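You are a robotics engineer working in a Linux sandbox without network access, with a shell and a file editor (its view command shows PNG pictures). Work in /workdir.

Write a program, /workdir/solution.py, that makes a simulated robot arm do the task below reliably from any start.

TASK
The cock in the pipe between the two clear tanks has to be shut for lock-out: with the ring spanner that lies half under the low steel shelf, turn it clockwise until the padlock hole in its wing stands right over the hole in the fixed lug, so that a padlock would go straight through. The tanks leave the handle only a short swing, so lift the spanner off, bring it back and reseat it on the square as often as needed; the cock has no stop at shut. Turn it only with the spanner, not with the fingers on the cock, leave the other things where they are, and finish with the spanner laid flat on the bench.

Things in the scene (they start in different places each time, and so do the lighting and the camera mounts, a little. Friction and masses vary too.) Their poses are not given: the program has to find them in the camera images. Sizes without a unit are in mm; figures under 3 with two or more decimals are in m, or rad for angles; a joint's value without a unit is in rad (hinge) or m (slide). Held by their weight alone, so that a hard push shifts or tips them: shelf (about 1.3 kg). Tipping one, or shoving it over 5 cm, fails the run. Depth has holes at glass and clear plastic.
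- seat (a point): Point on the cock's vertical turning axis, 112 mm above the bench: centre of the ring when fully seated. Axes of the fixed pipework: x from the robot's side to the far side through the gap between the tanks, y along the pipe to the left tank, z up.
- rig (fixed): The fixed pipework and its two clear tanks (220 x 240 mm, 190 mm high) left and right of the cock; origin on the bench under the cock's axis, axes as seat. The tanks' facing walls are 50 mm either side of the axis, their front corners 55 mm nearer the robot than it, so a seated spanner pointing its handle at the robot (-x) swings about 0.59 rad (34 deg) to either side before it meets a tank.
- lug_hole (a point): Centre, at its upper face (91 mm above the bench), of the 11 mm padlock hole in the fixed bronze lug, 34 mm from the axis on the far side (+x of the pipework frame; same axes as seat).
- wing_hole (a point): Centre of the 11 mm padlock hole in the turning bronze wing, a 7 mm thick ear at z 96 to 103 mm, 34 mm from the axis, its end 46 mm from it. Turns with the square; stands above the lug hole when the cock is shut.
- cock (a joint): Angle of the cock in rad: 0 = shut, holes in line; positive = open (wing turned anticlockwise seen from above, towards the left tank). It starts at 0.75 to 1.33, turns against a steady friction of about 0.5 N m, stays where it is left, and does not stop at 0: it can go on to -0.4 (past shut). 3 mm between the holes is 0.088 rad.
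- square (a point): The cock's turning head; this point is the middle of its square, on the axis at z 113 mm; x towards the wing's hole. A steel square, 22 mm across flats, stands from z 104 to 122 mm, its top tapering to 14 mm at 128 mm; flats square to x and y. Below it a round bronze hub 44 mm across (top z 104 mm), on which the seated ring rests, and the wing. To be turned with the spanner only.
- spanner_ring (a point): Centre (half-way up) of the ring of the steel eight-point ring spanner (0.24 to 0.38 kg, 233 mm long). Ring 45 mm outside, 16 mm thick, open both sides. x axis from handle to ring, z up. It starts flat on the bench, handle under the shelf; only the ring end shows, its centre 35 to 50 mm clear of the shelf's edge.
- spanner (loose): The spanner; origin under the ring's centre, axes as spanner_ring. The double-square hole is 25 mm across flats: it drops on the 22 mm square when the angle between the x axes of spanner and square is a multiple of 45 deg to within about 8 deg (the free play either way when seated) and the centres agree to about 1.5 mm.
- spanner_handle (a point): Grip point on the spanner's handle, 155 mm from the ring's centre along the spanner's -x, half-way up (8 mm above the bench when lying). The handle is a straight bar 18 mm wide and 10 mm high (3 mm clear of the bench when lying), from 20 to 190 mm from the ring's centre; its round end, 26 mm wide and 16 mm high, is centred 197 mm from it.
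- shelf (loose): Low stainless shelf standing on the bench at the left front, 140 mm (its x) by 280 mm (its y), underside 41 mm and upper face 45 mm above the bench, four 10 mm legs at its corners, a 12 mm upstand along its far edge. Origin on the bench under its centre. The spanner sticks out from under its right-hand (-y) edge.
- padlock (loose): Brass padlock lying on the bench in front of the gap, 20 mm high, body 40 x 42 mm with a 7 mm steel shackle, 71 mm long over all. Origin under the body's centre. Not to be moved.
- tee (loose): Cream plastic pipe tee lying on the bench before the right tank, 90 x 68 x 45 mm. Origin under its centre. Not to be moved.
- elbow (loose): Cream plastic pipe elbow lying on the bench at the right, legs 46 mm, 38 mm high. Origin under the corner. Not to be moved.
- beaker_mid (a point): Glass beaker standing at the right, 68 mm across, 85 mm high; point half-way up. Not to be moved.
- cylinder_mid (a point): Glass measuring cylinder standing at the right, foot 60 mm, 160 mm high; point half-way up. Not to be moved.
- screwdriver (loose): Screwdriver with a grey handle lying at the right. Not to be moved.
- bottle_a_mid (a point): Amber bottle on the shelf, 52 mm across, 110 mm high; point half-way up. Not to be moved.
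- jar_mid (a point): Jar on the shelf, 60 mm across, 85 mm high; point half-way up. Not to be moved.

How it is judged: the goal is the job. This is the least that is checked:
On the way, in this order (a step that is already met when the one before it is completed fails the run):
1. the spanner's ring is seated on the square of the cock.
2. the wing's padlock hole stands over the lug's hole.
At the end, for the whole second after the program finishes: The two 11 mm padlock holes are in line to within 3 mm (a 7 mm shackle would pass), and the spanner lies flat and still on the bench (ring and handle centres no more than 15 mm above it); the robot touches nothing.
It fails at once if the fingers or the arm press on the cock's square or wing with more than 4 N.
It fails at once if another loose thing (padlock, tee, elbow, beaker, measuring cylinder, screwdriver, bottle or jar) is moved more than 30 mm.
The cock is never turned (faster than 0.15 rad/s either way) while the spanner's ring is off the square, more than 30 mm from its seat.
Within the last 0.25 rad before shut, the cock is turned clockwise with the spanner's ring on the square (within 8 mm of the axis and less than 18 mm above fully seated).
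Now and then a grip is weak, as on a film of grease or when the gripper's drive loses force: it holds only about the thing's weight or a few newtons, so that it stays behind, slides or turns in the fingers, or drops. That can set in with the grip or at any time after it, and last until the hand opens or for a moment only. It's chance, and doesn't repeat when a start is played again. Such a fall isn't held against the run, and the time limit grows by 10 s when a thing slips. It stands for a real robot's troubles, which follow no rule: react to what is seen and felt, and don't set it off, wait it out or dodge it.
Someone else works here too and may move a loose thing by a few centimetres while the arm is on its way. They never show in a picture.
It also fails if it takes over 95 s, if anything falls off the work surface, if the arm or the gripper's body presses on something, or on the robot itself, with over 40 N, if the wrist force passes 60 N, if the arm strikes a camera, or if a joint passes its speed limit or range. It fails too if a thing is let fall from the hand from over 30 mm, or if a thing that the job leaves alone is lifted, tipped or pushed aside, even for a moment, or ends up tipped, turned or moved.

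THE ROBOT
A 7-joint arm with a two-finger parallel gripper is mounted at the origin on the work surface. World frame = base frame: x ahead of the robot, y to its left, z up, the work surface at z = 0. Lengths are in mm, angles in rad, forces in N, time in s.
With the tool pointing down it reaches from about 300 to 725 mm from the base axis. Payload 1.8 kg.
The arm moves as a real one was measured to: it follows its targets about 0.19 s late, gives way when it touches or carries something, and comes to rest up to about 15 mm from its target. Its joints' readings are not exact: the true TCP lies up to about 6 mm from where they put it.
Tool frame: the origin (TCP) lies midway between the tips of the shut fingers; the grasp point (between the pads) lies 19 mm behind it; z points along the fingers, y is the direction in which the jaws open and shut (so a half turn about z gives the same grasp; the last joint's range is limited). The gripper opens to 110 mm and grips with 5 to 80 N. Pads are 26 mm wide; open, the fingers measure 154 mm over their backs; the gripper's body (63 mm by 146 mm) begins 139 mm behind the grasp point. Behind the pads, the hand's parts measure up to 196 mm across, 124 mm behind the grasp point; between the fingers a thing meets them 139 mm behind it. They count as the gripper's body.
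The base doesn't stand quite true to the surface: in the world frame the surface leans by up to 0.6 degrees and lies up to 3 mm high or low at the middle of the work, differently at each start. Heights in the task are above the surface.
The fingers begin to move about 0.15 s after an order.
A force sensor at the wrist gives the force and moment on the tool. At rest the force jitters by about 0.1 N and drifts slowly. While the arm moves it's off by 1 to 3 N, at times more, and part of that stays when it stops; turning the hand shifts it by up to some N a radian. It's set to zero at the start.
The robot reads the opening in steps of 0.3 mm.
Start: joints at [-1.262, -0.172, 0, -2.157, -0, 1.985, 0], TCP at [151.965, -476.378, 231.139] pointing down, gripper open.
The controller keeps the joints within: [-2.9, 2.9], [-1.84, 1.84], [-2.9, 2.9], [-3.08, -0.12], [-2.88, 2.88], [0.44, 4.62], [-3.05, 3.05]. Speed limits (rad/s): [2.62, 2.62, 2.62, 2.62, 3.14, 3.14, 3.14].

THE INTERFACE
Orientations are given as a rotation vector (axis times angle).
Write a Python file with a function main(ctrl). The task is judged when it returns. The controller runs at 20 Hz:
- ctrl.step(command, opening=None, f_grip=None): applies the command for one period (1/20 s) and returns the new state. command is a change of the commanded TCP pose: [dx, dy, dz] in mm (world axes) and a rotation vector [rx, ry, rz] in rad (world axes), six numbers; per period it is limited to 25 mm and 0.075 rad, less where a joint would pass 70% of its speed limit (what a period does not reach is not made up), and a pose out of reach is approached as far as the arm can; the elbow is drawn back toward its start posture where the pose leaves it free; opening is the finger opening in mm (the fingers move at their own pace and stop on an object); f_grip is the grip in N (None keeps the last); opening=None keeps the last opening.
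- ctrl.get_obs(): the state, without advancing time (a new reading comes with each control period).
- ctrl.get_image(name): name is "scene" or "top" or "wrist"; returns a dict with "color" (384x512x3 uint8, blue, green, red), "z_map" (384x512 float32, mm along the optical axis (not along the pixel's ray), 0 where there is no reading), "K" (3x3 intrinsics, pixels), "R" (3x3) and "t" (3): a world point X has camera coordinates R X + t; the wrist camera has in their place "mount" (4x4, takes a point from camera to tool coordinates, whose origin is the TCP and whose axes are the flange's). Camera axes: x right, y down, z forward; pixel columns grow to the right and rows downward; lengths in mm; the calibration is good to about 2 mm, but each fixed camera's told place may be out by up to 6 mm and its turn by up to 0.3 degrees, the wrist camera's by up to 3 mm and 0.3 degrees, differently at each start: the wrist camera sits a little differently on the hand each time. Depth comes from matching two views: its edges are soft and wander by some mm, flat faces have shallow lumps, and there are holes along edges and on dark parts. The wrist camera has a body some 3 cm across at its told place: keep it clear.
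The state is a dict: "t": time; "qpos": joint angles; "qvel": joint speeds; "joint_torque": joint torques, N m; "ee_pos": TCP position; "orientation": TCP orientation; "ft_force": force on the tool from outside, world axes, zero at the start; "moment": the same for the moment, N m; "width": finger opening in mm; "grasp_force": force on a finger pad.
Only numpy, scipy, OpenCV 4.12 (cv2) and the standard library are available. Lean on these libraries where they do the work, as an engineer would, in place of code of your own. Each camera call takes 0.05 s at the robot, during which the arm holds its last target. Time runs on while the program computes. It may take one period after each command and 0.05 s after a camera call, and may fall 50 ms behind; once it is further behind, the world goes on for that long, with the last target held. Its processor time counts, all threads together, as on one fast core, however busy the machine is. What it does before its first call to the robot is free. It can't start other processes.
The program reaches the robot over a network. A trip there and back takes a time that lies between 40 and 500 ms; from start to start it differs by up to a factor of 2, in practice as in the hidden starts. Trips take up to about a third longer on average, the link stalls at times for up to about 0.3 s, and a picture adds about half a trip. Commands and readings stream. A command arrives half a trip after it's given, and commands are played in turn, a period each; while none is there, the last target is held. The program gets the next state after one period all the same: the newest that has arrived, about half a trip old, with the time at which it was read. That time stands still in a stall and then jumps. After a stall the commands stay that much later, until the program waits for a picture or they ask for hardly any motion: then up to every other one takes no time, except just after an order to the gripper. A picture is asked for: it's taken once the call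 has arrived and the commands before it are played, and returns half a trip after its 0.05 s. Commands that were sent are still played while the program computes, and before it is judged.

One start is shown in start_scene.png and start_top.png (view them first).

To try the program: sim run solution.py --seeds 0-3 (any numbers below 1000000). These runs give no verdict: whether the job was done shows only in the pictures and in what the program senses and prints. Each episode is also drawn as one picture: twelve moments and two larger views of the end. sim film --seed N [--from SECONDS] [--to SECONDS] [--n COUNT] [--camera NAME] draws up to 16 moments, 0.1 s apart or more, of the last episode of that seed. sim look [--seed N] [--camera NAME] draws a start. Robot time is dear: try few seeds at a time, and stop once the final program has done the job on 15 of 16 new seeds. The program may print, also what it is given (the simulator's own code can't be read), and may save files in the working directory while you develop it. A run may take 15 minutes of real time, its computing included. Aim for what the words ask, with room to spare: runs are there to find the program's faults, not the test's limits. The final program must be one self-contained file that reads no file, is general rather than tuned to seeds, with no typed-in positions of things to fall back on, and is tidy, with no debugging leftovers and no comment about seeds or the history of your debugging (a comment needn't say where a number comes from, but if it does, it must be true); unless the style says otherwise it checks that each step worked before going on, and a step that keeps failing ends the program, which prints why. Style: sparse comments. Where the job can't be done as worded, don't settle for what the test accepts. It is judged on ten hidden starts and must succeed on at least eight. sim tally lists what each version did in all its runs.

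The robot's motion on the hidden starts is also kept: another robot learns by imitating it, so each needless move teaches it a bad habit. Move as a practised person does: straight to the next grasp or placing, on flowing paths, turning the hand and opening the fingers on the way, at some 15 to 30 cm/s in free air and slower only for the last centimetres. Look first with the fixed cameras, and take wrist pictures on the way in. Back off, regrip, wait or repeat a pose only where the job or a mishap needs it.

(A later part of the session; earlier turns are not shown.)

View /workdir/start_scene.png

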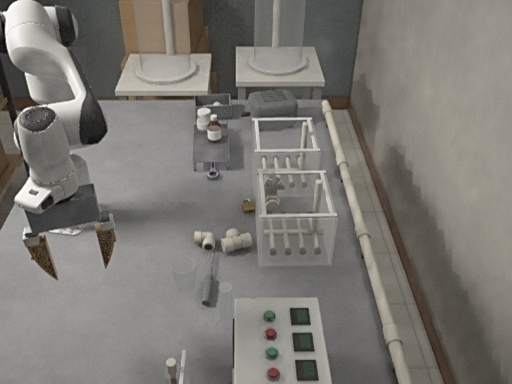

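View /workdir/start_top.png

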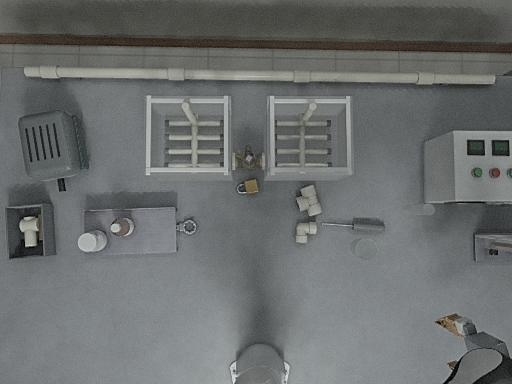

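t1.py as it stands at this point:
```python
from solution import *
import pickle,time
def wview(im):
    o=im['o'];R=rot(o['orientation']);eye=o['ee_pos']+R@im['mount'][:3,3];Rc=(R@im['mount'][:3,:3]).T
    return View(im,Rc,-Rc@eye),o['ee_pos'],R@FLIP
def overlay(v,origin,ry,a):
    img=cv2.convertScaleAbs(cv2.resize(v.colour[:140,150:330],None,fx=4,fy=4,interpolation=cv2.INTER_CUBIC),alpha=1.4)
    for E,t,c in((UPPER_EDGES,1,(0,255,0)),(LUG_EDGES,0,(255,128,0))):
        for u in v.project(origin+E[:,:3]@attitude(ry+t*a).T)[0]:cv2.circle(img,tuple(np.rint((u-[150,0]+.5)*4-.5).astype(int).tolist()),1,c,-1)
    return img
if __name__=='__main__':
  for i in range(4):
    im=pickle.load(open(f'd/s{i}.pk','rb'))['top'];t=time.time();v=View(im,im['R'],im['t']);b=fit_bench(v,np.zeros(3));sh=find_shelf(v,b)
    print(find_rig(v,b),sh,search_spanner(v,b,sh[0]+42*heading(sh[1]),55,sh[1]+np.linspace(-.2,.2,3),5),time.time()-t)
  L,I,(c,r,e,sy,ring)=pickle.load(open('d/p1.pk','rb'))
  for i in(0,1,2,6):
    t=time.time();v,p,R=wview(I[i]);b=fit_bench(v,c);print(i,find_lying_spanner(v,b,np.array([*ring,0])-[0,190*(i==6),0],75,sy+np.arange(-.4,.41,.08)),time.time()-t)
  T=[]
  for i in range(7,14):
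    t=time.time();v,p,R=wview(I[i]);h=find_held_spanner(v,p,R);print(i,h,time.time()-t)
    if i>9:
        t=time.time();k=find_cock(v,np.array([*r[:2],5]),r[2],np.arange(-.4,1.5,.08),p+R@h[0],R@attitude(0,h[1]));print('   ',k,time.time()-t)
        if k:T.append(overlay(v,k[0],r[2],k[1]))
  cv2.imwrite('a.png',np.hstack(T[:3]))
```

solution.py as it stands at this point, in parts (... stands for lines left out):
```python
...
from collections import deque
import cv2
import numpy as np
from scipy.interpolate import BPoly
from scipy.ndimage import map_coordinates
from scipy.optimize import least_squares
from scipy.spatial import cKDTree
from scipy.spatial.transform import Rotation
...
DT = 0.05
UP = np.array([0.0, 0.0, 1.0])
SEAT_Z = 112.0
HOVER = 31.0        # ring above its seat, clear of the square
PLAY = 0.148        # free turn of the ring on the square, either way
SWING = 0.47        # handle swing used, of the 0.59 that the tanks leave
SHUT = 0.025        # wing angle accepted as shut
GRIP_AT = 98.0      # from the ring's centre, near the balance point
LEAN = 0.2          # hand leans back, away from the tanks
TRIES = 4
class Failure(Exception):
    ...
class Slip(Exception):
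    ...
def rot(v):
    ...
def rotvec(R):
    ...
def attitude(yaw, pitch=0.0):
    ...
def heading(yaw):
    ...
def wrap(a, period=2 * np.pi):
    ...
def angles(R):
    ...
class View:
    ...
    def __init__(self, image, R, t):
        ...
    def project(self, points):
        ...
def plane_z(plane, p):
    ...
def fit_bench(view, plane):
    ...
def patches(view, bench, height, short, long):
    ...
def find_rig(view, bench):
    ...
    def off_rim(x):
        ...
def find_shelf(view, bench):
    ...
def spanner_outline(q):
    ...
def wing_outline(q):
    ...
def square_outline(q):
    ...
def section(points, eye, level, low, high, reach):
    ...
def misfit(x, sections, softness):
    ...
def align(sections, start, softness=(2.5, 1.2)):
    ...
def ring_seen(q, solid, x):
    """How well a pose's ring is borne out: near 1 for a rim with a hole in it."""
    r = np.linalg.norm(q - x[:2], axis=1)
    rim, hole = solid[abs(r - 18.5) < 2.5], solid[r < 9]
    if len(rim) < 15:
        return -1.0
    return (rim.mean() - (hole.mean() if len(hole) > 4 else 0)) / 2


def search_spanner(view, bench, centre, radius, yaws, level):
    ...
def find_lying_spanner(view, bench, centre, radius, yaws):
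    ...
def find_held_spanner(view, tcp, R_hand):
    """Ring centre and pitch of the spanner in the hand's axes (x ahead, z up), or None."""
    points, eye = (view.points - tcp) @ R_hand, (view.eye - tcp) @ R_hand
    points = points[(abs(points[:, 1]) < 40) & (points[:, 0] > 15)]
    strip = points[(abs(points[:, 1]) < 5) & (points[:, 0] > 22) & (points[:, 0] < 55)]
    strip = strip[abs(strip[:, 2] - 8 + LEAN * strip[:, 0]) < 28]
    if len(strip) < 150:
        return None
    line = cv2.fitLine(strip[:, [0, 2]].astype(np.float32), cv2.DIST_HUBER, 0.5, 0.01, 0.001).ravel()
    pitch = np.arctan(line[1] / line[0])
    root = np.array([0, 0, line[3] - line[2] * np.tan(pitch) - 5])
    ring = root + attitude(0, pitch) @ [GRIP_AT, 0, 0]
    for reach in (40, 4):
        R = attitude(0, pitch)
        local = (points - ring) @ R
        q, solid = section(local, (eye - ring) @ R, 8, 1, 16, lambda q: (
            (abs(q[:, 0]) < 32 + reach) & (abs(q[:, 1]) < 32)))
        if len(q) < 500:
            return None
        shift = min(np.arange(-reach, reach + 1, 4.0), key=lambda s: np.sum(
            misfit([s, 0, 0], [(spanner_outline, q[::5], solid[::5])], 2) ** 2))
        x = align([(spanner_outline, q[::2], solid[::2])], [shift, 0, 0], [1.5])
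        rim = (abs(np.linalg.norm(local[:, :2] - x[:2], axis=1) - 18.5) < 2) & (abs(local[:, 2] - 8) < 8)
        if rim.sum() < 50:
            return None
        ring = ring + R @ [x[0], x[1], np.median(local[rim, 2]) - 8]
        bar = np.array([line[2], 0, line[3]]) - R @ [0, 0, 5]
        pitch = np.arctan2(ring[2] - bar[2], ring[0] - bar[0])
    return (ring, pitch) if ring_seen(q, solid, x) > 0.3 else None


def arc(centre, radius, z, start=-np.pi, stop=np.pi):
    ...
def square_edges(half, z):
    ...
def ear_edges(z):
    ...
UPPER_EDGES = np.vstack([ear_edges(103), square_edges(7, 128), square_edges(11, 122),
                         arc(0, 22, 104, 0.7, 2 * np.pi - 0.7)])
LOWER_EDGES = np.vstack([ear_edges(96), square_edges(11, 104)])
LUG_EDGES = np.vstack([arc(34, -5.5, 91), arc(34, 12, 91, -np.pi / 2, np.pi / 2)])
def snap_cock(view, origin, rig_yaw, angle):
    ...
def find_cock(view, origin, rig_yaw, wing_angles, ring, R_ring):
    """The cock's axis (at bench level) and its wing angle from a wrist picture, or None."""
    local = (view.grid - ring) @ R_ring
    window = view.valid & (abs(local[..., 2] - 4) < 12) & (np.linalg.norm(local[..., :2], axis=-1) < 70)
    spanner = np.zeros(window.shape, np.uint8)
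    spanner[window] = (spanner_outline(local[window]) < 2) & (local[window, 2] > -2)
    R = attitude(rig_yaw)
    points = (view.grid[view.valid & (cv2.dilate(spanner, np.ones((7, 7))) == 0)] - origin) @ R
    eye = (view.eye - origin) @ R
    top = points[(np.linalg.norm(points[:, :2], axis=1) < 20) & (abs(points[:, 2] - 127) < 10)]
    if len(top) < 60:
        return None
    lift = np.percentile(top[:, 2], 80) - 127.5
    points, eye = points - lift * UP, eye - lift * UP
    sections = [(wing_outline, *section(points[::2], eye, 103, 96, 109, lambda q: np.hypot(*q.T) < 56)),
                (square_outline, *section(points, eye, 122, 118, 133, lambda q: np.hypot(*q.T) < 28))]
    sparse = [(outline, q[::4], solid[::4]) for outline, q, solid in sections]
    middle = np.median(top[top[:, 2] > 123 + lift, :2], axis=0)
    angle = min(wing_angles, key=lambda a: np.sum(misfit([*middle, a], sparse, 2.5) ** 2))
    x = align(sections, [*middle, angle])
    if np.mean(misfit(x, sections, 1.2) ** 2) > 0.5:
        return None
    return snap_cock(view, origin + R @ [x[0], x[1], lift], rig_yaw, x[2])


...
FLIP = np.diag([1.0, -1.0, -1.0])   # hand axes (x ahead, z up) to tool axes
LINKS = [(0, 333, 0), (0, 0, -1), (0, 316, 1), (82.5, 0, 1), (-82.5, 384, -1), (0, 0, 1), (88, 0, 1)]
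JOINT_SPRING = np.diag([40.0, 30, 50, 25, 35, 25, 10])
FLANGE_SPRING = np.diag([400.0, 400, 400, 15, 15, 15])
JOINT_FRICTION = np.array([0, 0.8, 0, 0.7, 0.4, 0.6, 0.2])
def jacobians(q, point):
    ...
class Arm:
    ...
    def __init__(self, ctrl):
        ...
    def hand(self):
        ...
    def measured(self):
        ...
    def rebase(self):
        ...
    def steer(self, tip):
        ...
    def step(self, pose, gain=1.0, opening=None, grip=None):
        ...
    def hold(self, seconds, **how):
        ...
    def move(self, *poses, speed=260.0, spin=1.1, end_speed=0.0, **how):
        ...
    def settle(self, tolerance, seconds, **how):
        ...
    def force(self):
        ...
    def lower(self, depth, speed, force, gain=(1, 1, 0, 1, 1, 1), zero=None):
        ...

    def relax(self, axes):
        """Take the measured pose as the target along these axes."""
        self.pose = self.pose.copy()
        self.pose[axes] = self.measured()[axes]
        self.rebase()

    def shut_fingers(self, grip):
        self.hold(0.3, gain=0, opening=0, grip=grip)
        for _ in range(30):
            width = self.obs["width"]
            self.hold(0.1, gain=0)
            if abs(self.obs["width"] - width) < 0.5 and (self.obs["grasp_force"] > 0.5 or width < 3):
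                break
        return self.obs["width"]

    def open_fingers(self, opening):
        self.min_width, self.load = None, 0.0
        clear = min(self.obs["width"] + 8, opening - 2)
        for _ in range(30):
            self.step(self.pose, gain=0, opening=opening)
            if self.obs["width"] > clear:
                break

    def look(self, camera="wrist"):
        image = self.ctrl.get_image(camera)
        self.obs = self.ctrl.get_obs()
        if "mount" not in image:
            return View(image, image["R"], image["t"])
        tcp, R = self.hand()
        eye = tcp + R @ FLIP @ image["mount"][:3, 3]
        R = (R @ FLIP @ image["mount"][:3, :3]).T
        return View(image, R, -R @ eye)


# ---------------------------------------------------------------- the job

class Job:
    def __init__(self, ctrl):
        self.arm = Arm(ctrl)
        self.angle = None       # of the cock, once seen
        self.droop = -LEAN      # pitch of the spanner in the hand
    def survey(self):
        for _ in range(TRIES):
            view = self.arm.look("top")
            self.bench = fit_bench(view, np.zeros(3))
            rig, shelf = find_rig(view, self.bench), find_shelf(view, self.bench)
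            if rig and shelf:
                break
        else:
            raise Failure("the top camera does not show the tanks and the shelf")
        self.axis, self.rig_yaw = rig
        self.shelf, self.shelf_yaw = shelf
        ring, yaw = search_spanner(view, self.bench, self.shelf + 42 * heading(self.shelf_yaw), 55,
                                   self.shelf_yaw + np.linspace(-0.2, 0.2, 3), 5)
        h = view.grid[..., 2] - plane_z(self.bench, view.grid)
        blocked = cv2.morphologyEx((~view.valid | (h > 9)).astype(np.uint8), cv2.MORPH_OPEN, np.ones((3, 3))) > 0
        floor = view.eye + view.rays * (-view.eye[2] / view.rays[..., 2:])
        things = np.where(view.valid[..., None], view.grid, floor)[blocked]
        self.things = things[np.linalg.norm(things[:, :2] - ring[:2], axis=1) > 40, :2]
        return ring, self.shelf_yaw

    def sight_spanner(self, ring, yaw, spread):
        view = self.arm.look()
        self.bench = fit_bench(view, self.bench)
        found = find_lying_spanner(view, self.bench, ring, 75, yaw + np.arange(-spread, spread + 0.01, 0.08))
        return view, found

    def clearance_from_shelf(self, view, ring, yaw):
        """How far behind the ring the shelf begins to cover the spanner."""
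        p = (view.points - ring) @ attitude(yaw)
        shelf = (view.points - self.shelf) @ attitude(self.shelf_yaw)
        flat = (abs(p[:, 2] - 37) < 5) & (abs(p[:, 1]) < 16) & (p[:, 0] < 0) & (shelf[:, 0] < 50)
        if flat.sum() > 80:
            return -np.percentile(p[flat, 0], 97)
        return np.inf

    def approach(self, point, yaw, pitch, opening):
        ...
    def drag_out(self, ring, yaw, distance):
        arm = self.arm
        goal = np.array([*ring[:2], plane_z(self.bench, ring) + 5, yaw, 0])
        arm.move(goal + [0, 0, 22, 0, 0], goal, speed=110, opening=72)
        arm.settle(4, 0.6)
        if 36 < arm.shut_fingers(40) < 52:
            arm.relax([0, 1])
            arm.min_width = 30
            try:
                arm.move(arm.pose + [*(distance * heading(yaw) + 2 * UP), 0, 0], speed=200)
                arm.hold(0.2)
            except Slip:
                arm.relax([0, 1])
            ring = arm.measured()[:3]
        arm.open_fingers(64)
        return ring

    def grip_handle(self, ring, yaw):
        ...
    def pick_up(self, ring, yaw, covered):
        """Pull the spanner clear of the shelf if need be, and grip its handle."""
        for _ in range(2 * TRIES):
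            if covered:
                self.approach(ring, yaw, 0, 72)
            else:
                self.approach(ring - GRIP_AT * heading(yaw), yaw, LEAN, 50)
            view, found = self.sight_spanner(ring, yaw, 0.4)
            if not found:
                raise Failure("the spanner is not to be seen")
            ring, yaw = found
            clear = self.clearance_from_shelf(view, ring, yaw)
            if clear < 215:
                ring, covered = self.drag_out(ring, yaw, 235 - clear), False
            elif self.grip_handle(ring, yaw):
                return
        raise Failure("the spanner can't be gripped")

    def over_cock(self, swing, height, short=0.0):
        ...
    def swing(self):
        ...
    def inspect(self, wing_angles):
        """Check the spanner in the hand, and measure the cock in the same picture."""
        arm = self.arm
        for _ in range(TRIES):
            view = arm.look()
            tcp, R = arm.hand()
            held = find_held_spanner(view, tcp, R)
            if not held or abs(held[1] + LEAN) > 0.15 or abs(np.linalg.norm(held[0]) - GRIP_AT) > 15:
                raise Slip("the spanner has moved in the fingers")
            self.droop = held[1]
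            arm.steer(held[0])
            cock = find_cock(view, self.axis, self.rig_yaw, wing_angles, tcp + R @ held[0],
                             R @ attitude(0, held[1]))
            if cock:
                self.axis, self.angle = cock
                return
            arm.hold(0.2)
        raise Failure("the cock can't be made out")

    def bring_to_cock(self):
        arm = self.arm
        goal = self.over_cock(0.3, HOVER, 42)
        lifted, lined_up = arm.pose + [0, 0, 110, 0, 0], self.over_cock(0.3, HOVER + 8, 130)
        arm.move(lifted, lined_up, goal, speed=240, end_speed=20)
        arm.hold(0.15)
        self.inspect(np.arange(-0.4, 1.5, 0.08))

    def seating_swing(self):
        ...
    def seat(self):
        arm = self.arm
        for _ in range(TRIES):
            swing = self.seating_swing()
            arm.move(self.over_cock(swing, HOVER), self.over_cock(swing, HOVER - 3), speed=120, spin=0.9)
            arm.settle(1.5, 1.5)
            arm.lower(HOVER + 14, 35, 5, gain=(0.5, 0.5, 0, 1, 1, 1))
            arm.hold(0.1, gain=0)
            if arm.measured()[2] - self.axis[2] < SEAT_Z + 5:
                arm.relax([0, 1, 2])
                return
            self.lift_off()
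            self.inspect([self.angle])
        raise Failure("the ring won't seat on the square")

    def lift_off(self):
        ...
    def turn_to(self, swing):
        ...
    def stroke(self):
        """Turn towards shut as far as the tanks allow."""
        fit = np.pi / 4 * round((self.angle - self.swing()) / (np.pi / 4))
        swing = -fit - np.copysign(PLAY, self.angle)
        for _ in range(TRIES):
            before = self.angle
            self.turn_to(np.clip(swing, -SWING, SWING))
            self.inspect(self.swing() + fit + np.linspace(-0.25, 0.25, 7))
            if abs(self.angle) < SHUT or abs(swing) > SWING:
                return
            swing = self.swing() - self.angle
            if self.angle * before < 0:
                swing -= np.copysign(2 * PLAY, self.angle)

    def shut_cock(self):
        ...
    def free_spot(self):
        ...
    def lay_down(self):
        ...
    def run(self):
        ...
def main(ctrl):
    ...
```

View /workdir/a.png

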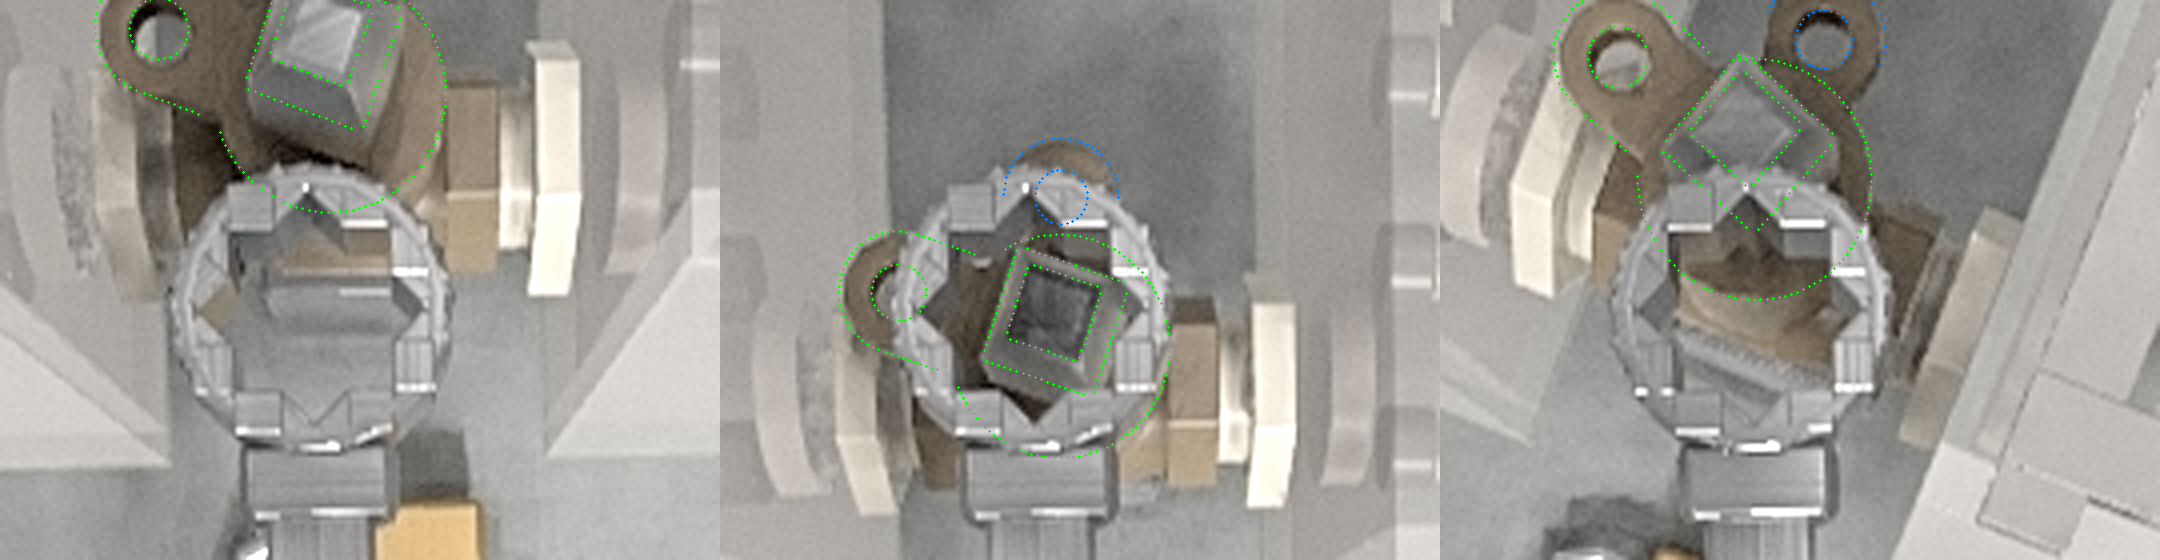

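```bash
cd /workdir; cat > harness.txt <<'E'

import pickle, os
_L=[];_I=[]
class Spy:
    def __init__(s,c): s.c=c
    def get_obs(s): return s.c.get_obs()
    def get_image(s,n):
        im=s.c.get_image(n);_I.append(dict(im,o=s.c.get_obs(),name=n));return im
    def step(s,cmd,opening=None,f_grip=None):
        o=s.c.step(cmd,opening=opening,f_grip=f_grip);a=s.job.arm;a.obs=o
        _L.append((o,a.pose.copy(),a.measured(),a.trim.copy(),a.offset.copy(),a.expected.copy()));return o
def _trace(cls,name):
    f=getattr(cls,name)
    def g(s,*a,**k):
        arm=s if cls is Arm else s.arm
        try: r=f(s,*a,**k)
        except Exception as e:
            print(f"{arm.obs['t']:5.1f} {name} raised {e!r}");raise
        x=''
        if name=='inspect': x=f"axis {s.axis.round(1)} ang {s.angle:.3f} sw {s.swing():.3f} tip {arm.tip.round(1)} droop {s.droop:.3f} ring-axis {(arm.measured()[:3]-s.axis).round(1)}";_I[-1]['fit']=(s.axis,s.rig_yaw,s.angle)
        elif name=='sight_spanner': x=r[1] and (r[1][0].round(1),round(float(r[1][1]),3))
        elif name in('lower','clearance_from_shelf','shut_fingers'): x=f"{r} z-bench {arm.hand()[0][2]-plane_z(J[0].bench,arm.hand()[0]):.1f} gf {arm.obs['grasp_force']:.0f}"
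        e=arm.measured()-arm.pose
        print(f"{arm.obs['t']:5.1f} {name} err {e[:3].round(1)} {e[3:].round(3)} Fz {arm.force():.1f} w {arm.obs['width']:.1f}",x)
        return r
    setattr(cls,name,g)
for n in 'inspect sight_spanner clearance_from_shelf drag_out seat lift_off turn_to lay_down recover set_down regrip'.split():
    if hasattr(Job,n):_trace(Job,n)
for n in 'lower settle shut_fingers'.split():_trace(Arm,n)
J=[]
_init=Job.__init__
def _i(s,c): _init(s,c);c.job=s;J.append(s)
Job.__init__=_i
#EXTRA
_main=main
def main(ctrl):
    spy=Spy(ctrl)
    try:
        _main(spy);j=J[0];a=j.arm;print('END',a.obs['t'])
        if a.obs['width']>30:
            a.steer(np.zeros(3));pitch=.45
            cam=attitude(j.rig_yaw,pitch)@[69.7,-16.3,221.4];p=j.axis+34*heading(j.rig_yaw)+[0,0,400]-cam
            a.move(np.r_[a.pose[:2],260,a.pose[3:]],np.r_[p[:2],260,j.rig_yaw,pitch],np.r_[p,j.rig_yaw,pitch],opening=30,speed=350);a.hold(.6);a.look();_I[-1]['check']=(j.axis,j.rig_yaw)
    finally:
        tag='%d_%d'%tuple(_I[0]['t'][:2]*10)
        pickle.dump((_L,_I),open(f'd/r_{tag}.pk','wb'));print('saved',tag)
E
cat > dev.sh <<'E'
cat solution.py harness.txt > dev.py
[ -n "$2" ] && sed -i "/^#EXTRA/r $2" dev.py
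sim run dev.py --seeds $1
E
time sh dev.sh 0-1
```

```text
seed 0: ran (20.44 s, 0.42 s of it while the program computed)
  peaks (forces smoothed over 0.04 s; joint_speed as a share of its limit): {'wrist_N': 17.35, 'joint_speed': 0.53}
  printed:
      4.1 sight_spanner err [ 0.5 -0.9  5.1] [-0.005 -0.016] Fz 0.5 w 72.1 (array([463.3, 257.8,   1. ]), -1.513)
      4.1 clearance_from_shelf err [ 0.5 -0.9  5.1] [-0.005 -0.016] Fz 0.5 w 72.1 40.817380143151766 z-bench 74.0 gf 0
      5.0 settle err [0.1 0.4 7.6] [-0.01  -0.007] Fz -0.1 w 72.1 
      5.5 shut_fingers err [4.8 1.2 6.7] [0.001 0.007] Fz 11.6 w 42.3 42.34 z-bench 11.7 gf 43
      7.5 drag_out err [6.3 6.6 3.5] [ 0.001 -0.   ] Fz 8.4 w 56.6 
      8.6 sight_spanner err [-13.5  -3.3  -3.2] [ 0.013 -0.016] Fz 0.8 w 49.9 (array([473.8,  84.3,  13.6]), -1.525)
      8.6 clearance_from_shelf err [-13.5  -3.3  -3.2] [ 0.013 -0.016] Fz 0.8 w 49.9 inf z-bench 38.8 gf 0
      9.7 lower err [-4.3 -3.3  1.7] [-0.001 -0.   ] Fz 1.9 w 44.1 True z-bench 1.5 gf 2
     10.2 shut_fingers err [-0.7 -2.1  0.1] [-0.001  0.001] Fz 3.2 w 14.6 14.6 z-bench 1.6 gf 81
     13.1 inspect err [ 4.2 -4.7  2.6] [0.014 0.013] Fz -2.8 w 14.6 axis [674.  -53.6   2.5] ang 1.251 sw 0.314 tip [100.7  -0.7 -15.2] droop -0.228 ring-axis [-35.9   2.3 147.8]
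     15.1 settle err [ 0.9  1.  -2.2] [ 0.008 -0.007] Fz -3.3 w 14.6 
     16.4 lower err [-3.4 -1.3 15.4] [-0.005  0.004] Fz 2.6 w 14.6 True z-bench 96.1 gf 80
     16.6 seat err [0. 0. 0.] [-0.002  0.008] Fz 2.6 w 14.6 
     18.9 turn_to err [-0.6  2.5  3.5] [ 0.006 -0.004] Fz -1.2 w 14.6 
     19.1 inspect raised Slip('the spanner has moved in the fingers')
    stopped: the spanner has moved in the fingers
    END 19.05
    saved 349_5602
seed 1: ran (21.75 s, 0.42 s of it while the program computed)
  peaks (forces smoothed over 0.04 s; joint_speed as a share of its limit): {'wrist_N': 12.98, 'joint_speed': 0.5}
  printed:
      4.0 sight_spanner err [ 0.7 -4.6  7.2] [-0.003 -0.007] Fz -0.2 w 72.1 (array([428.6, 267.7,   2.7]), -1.571)
      4.0 clearance_from_shelf err [ 0.7 -4.6  7.2] [-0.003 -0.007] Fz -0.2 w 72.1 41.24723740467967 z-bench 65.9 gf 0
      4.9 settle err [-1.5 -1.3  9.4] [-0.002 -0.007] Fz -0.5 w 72.1 
      5.4 shut_fingers err [4.4 2.3 2.4] [ 0.003 -0.001] Fz 8.9 w 42.0 42.048 z-bench 7.4 gf 40
      7.3 drag_out err [0.2 2.7 0.2] [-0.002  0.002] Fz 2.6 w 51.4 
      8.3 sight_spanner err [-7.4  0.3  3.7] [ 0.01  -0.022] Fz 1.3 w 49.9 (array([434.2,  84. ,  12.1]), -1.573)
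      8.3 clearance_from_shelf err [-7.4  0.3  3.7] [ 0.01  -0.022] Fz 1.3 w 49.9 inf z-bench 49.3 gf 0
      9.7 lower err [-0.6 -0.9  5.2] [-0.001  0.   ] Fz 4.3 w 44.1 True z-bench -0.1 gf 3
     10.2 shut_fingers err [ 1.  -0.4  0.1] [0.001 0.003] Fz 4.7 w 14.6 14.6 z-bench -0.0 gf 82
     13.1 inspect err [0.2 0.6 0.2] [-0.002  0.003] Fz -1.4 w 14.6 axis [665.4  73.6   0.9] ang 0.945 sw 0.298 tip [100.4   1.7 -13.1] droop -0.223 ring-axis [-47.    6.3 139.7]
     14.4 settle err [-0.6  1.3 -2. ] [ 0.009 -0.006] Fz -2.0 w 14.6 
     14.9 lower err [ 1.6 -0.6 12.2] [-0.009  0.003] Fz 3.2 w 14.6 True z-bench 118.0 gf 80
     15.9 lift_off err [ 2.  -0.1 -6.3] [-0.007  0.006] Fz -2.4 w 14.6 
     16.0 inspect err [ 2.3  0.5 -5.3] [-0.006  0.005] Fz -2.4 w 14.6 axis [662.9  71.7   4.7] ang 0.896 sw 0.160 tip [100.9   1.1 -12. ] droop -0.212 ring-axis [  5.2   1.9 135.1]
     17.0 settle err [ 0.8  0.9 -0.2] [0.002 0.001] Fz -1.9 w 14.6 
     18.5 lower err [ 0.2 -0.9 12.3] [0.002 0.007] Fz 3.3 w 14.6 True z-bench 97.5 gf 80
     18.6 seat err [0. 0. 0.] [0.    0.008] Fz 3.7 w 14.6 
     20.3 turn_to err [0.5 1.8 3.2] [ 0.011 -0.001] Fz -0.5 w 14.6 
     20.4 inspect raised Slip('the spanner has moved in the fingers')
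    stopped: the spanner has moved in the fingers
    END 20.4333
    saved 568_5556
seed 0 drawn, picture: /workdir/pics/film_7_0.png
seed 1 drawn, picture: /workdir/pics/film_7_1.png
2 run

real	0m34.461s
user	0m0.050s
sys	0m0.009s
```

```bash
cd /workdir; cat > plot.py <<'E'
from t1 import *
import sys
L,I=pickle.load(open(f'd/r_{sys.argv[1]}.pk','rb'))
t=np.array([l[0]['t'] for l in L]);sx=1950/t[-1]
img=np.full((1150,2000,3),255,'u1');C=[(0,0,255),(0,160,0),(255,0,0),(0,0,0),(200,0,200)]
def pl(Y,y0,s,name,grid):
    for d in(-grid,0,grid):cv2.line(img,(0,int(y0-d*s)),(2000,int(y0-d*s)),(210,210,210))
    cv2.putText(img,f'{name} grid {grid}',(5,y0-80),0,.6,0)
    for j in range(Y.shape[1]):cv2.polylines(img,[np.c_[t*sx,y0-Y[:,j]*s].astype('i4')],0,C[j])
E=np.array([l[2]-l[5] for l in L])*[1,1,1,200,200];pl(E,150,8,'err',5)
pl(np.array([l[3] for l in L])[:,:3],380,6,'trim',10);pl(np.array([l[0]['ft_force'] for l in L]),620,10,'F',5)
V=np.array([jacobians(l[0]['qpos'],l[0]['ee_pos'])[0]@l[0]['qvel'] for l in L]);pl(V[:,:3]*1000,860,.4,'v',100)
pl(np.array([[l[0]['width'],l[0]['grasp_force'],l[0]['ee_pos'][2]/2] for l in L]),1130,1,'w',50)
for x in range(0,int(t[-1])+1):cv2.putText(img,str(x),(int(x*sx),20),0,.5,0)
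for im in I:cv2.line(img,(int(im['o']['t']*sx),30),(int(im['o']['t']*sx),1150),(0,200,255))
cv2.imwrite('b.png',img)
T=[im['color'] for im in I]
while len(T)%4:T.append(T[0]*0)
cv2.imwrite('a.png',np.vstack([np.hstack(T[i:i+4]) for i in range(0,len(T),4)]))
for im in I[1:]:
  if 'mount' in im:
    v,p,R=wview(im);b=fit_bench(v,np.zeros(3));o=im['o'];k=np.searchsorted(t,o['t']-1e-3)-1
    print(round(o['t'],2),round(t[k],2),'bench',plane_z(b,p).round(1),'v',(jacobians(o['qpos'],p)[0]@o['qvel']*1000).round(),'z prev',L[k][0]['ee_pos'][2].round(1),p[2].round(1),find_held_spanner(v,p,R))
E
python3 plot.py 568_5556;python3 plot.py 349_5602
```

View /workdir/a.png

View /workdir/b.png

```text
3.99 3.87 bench -5.2 v [ -17.   28. -125.  105.  157.  -26.] z prev 78.2 60.7 None
8.34 8.22 bench 3.1 v [   8.   68.  -26. -125.    4.  -20.] z prev 53.5 52.4 None
13.11 12.98 bench 2.2 v [ 24.  20. -30. -54.  46.  47.] z prev 137.2 133.3 (array([100.43101625,   1.72770887, -13.1258427 ]), np.float64(-0.22325907013492646))
15.97 15.86 bench 5.0 v [-0.  4.  6. -2. 13.  9.] z prev 127.5 128.6 (array([100.91620881,   1.07549333, -11.97694394]), np.float64(-0.211797825657589))
20.43 20.31 bench 4.4 v [  1.   3.   0.   3.  -2. -26.] z prev 105.6 105.6 None
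4.06 3.89 bench -7.0 v [ -11.   20. -129.   58.  125.  -20.] z prev 92.5 66.9 None
8.6 8.43 bench 4.8 v [  15.   65.  -16. -114.  -24.  -15.] z prev 42.3 43.6 None
13.06 12.83 bench 1.7 v [ 37.  17. -31. -65.  56.  63.] z prev 150.1 143.9 (array([100.68825646,  -0.70955044, -15.19155959]), np.float64(-0.22815417130901797))
19.05 18.87 bench 5.2 v [  2.   4.   1.   3.  -3. -36.] z prev 106.7 106.7 None
```

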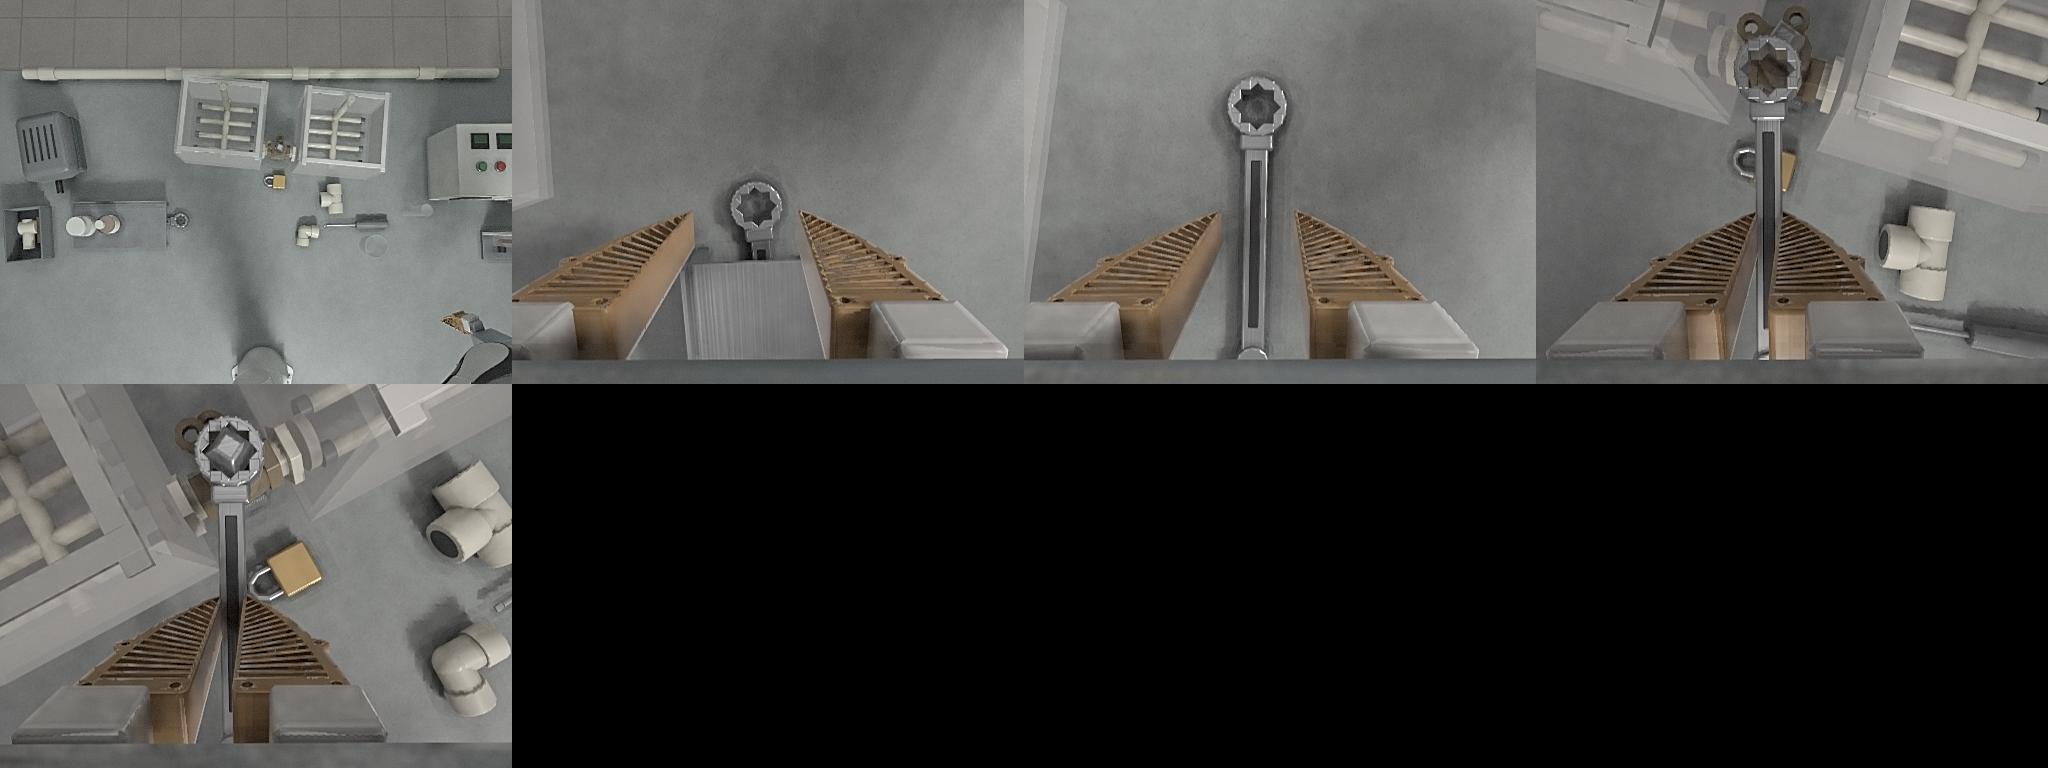

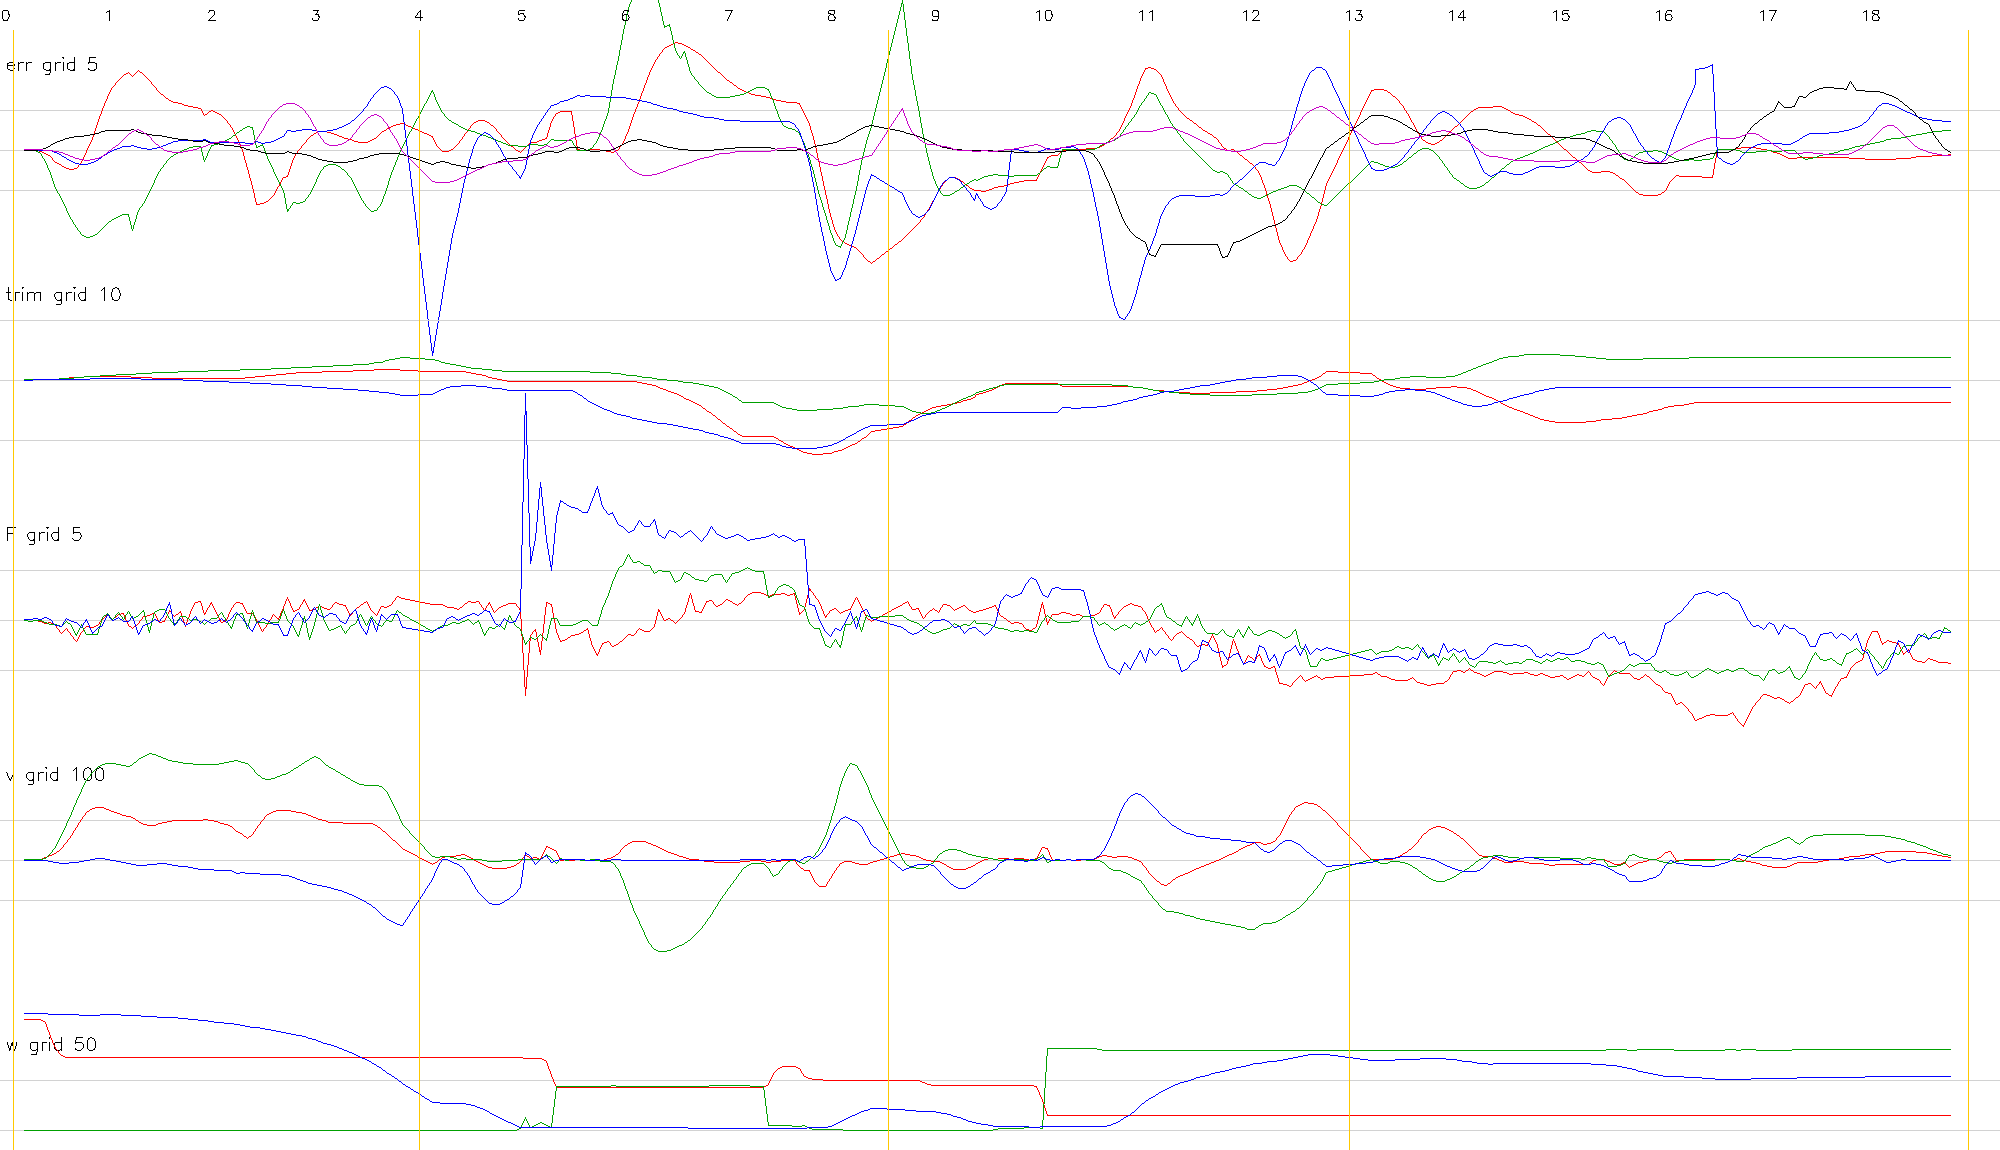

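```bash
cd /workdir; cat > ed.py <<'E'
def sub(a,b,f='solution.py'):
    s=open(f).read();assert s.count(a)==1,(s.count(a),a);open(f,'w').write(s.replace(a,b))
def between(a,b,new,f='solution.py'):
    s=open(f).read();i=s.index(a);j=s.index(b,i);open(f,'w').write(s[:i]+new+s[j:])
E
cat > e1.py <<'E'
from ed import *
between('    def look(self','# ---------------------------------------------------------------- the job','''    def speed(self):
        twist = jacobians(self.obs["qpos"], self.obs["ee_pos"])[0] @ self.obs["qvel"]
        return np.linalg.norm(twist * np.repeat([1000, 200], 3))

    def look_from_above(self):
        image = self.ctrl.get_image("top")
        return View(image, image["R"], image["t"])

    def look(self, speed, **how):
        """A wrist picture, taken once the hand has slowed to this speed."""
        for _ in range(16):
            if self.speed() < speed and np.linalg.norm(self.expected - self.pose) < speed / 4:
                break
            self.step(self.pose, **how)
        t0, (p0, R0) = self.obs["t"], self.hand()
        image = self.ctrl.get_image("wrist")
        self.obs = self.ctrl.get_obs()
        p1, R1 = self.hand()
        share = 1 - PICTURE_AGE / max(self.obs["t"] - t0, PICTURE_AGE)
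        tcp, R = p0 + share * (p1 - p0), rot(share * rotvec(R1 @ R0.T)) @ R0
        self.rebase()
        camera = (R @ FLIP @ image["mount"][:3, :3]).T
        view = View(image, camera, -camera @ (tcp + R @ FLIP @ image["mount"][:3, 3]))
        return view, tcp, R


''')
sub('TRIES = 4\n','PICTURE_AGE = 0.08  # s by which a picture is older than the state read after it\nTRIES = 4\n')
sub('self.arm.look("top")','self.arm.look_from_above()')
sub('view = self.arm.look()\n','view = self.arm.look(60)[0]\n')
sub('''            view = arm.look()
            tcp, R = arm.hand()
''','''            view, tcp, R = arm.look(22, gain=0)
''')
sub('''        arm.hold(0.15)
        self.inspect(np''','''        self.inspect(np''')
sub('self.over_cock(0.3, HOVER, 42)','self.over_cock(0.3, HOVER - 2, 44)')
sub('''        if len(q) < 500:
            return None
''','''        if len(q) < 500:
            return None
''')
sub('''    return (ring, pitch) if ring_seen(q, solid, x) > 0.3 else None''','''    r = np.linalg.norm(q - x[:2], axis=1)
    around = solid[(abs(r - 28) < 2.5) & (q[:, 0] > x[0] - 15)]
    return (ring, pitch) if solid[abs(r - 18.5) < 2.5].mean() > 0.6 and np.sum(around < 0) > 0.7 * len(around) else None''')
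between('    top = points[(np.linalg','    if np.mean(misfit(x, sections','''    level = points[(np.linalg.norm(points[:, :2], axis=1) < 42) & (abs(points[:, 2] - 103) < 9), 2]
    if len(level) < 100:
        return None
    counts, bins = np.histogram(level, np.arange(94, 112.1, 0.5))
    peak = bins[np.argmax(np.convolve(counts, np.ones(5), "same"))]
    lift = np.median(level[abs(level - peak) < 2.5]) - 103
    points, eye = points - lift * UP, eye - lift * UP
    sections = [(wing_outline, *section(points[::2], eye, 103, 96, 109, lambda q: np.hypot(*q.T) < 56)),
                (square_outline, *section(points, eye, 122, 118, 133, lambda q: np.hypot(*q.T) < 28))]
    sparse = [(outline, q[::8], solid[::8]) for outline, q, solid in sections]
    starts = [(x, y, a) for x in (-6, 0, 6) for y in (-6, 0, 6) for a in wing_angles]
    x = align(sections, min(starts, key=lambda x: np.sum(misfit(x, sparse, 3) ** 2)))
''')
sub('np.arange(-0.4, 1.5, 0.08)','np.arange(-0.4, 1.5, 0.15)')
sub('np.linspace(-0.25, 0.25, 7)','np.linspace(-0.2, 0.2, 3)')
sub('''            arm.relax([0, 1])
            arm.min_width = 30''','''            arm.relax([0, 1, 2])
            arm.min_width = 30''')
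sub('''2 * UP), 0, 0], speed=200)
                arm.hold(0.2)''','''2 * UP), 0, 0], speed=200, gain=0)
                arm.hold(0.2, gain=0)''')
sub('''        arm.open_fingers(64)
        return ring''','''        arm.open_fingers(64)
        return ring''')
sub('a.expected.copy()))','a.expected.copy(),a.sent,a.load))','harness.txt')
sub('a.look();','a.look(20);','harness.txt')
E
python3 e1.py; sh dev.sh 0-1
```

```text
seed 0: ran (21.47 s, 0.51 s of it while the program computed)
  peaks (forces smoothed over 0.04 s; joint_speed as a share of its limit): {'wrist_N': 5.5, 'joint_speed': 0.53}
  printed:
      4.4 sight_spanner err [-1.3  0.9 -9.2] [-0.004 -0.015] Fz -0.7 w 72.1 (array([464.4, 254.9,  15.2]), -1.499)
      4.4 clearance_from_shelf err [-1.3  0.9 -9.2] [-0.004 -0.015] Fz -0.7 w 72.1 39.989554224459674 z-bench 45.5 gf 0
      5.4 settle err [ 0.3 -0.  10.9] [-0.017 -0.002] Fz -0.6 w 72.1 
      5.9 shut_fingers err [-0.6 -1.1 -2. ] [-0.005  0.007] Fz 4.2 w 42.0 42.048 z-bench 3.0 gf 40
      7.9 drag_out err [ 0.  -1.6 -3. ] [0.006 0.01 ] Fz -1.0 w 55.5 
      9.2 sight_spanner err [-2.4  4.6  0.1] [ 0.004 -0.005] Fz 0.2 w 49.9 (array([478.8,  59.6,  12.8]), -1.478)
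      9.2 clearance_from_shelf err [-2.4  4.6  0.1] [ 0.004 -0.005] Fz 0.2 w 49.9 inf z-bench 56.3 gf 0
     10.8 lower err [ 0.1 -0.1  7.2] [0.001 0.001] Fz 2.2 w 44.1 True z-bench -0.6 gf 2
     11.3 shut_fingers err [ 1.9  0.2 -0.1] [-0.     0.002] Fz 1.2 w 10.2 10.22 z-bench -0.7 gf 80
     14.4 inspect err [ 4.1 -0.1 -0.5] [0.013 0.003] Fz -3.5 w 10.2 axis [670.3 -55.2   6.1] ang 1.230 sw 0.313 tip [ 94.5  -1.3 -14.3] droop -0.250 ring-axis [-40.4   6.9 138.8]
     15.8 settle err [ 0.8 -1.1 -3.8] [ 0.008 -0.009] Fz -4.1 w 10.2 
     17.4 lower err [0.4 0.1 5.4] [0.002 0.007] Fz -0.3 w 9.9 False z-bench 91.5 gf 80
     17.5 seat err [0. 0. 0.] [0.001 0.007] Fz -0.2 w 9.9 
     19.7 turn_to err [-3.4 -1.7  5.7] [ 0.008 -0.004] Fz 1.4 w 9.9 
     20.1 inspect raised Slip('the spanner has moved in the fingers')
    stopped: the spanner has moved in the fingers
    END 20.0667
    saved 349_5602
seed 1: ran (20.56 s, 0.4 s of it while the program computed)
  peaks (forces smoothed over 0.04 s; joint_speed as a share of its limit): {'wrist_N': 6.22, 'joint_speed': 0.5}
  printed:
      4.3 sight_spanner err [-3.2 -0.5 -7.7] [-0.004 -0.018] Fz -1.0 w 72.1 (array([430.2, 264.6,  13.2]), -1.567)
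      4.3 clearance_from_shelf err [-3.2 -0.5 -7.7] [-0.004 -0.018] Fz -1.0 w 72.1 40.957026372696966 z-bench 40.6 gf 0
      5.2 settle err [ 0.3 -1.3 11.4] [-0.003 -0.002] Fz 0.3 w 72.1 
      5.7 shut_fingers err [-0.3 -0.4 -2.3] [0.002 0.003] Fz 2.8 w 42.0 42.048 z-bench 2.7 gf 40
      7.6 drag_out err [ 1.   0.7 -1.9] [-0.004  0.008] Fz -0.4 w 51.1 
      8.9 sight_spanner err [-1.2  5.  -0.9] [ 0.002 -0.008] Fz 0.3 w 49.9 (array([435.1,  73.5,  12.6]), -1.576)
      8.9 clearance_from_shelf err [-1.2  5.  -0.9] [ 0.002 -0.008] Fz 0.3 w 49.9 inf z-bench 54.4 gf 0
     10.5 lower err [ 0.1 -0.   6. ] [-0.     0.001] Fz 4.2 w 44.1 True z-bench -1.7 gf 3
     11.0 shut_fingers err [1.4 0.2 0.1] [0.001 0.003] Fz 3.8 w 14.6 14.6 z-bench -1.6 gf 82
     14.2 inspect err [-0.1  4.1 -2.5] [ 0.004 -0.005] Fz -2.0 w 9.6 axis [663.4  71.6   3.4] ang 0.960 sw 0.304 tip [ 92.3   1.5 -22.4] droop -0.322 ring-axis [-52.9   9.1 121.8]
     15.6 settle err [-1.1  0.8 -1.3] [ 0.007 -0.003] Fz -1.8 w 9.6 
     17.2 lower err [0.1 0.7 6.3] [0.001 0.005] Fz 2.0 w 9.9 False z-bench 91.9 gf 80
     17.3 seat err [0. 0. 0.] [0.001 0.005] Fz 2.1 w 9.9 
     19.1 turn_to err [-1.7 -2.9  6.5] [ 0.01  -0.002] Fz 2.6 w 9.6 
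     19.2 inspect raised Slip('the spanner has moved in the fingers')
    stopped: the spanner has moved in the fingers
    END 19.2333
    saved 568_5556
seed 0 drawn, picture: /workdir/pics/film_9_0.png
seed 1 drawn, picture: /workdir/pics/film_9_1.png
2 run
```

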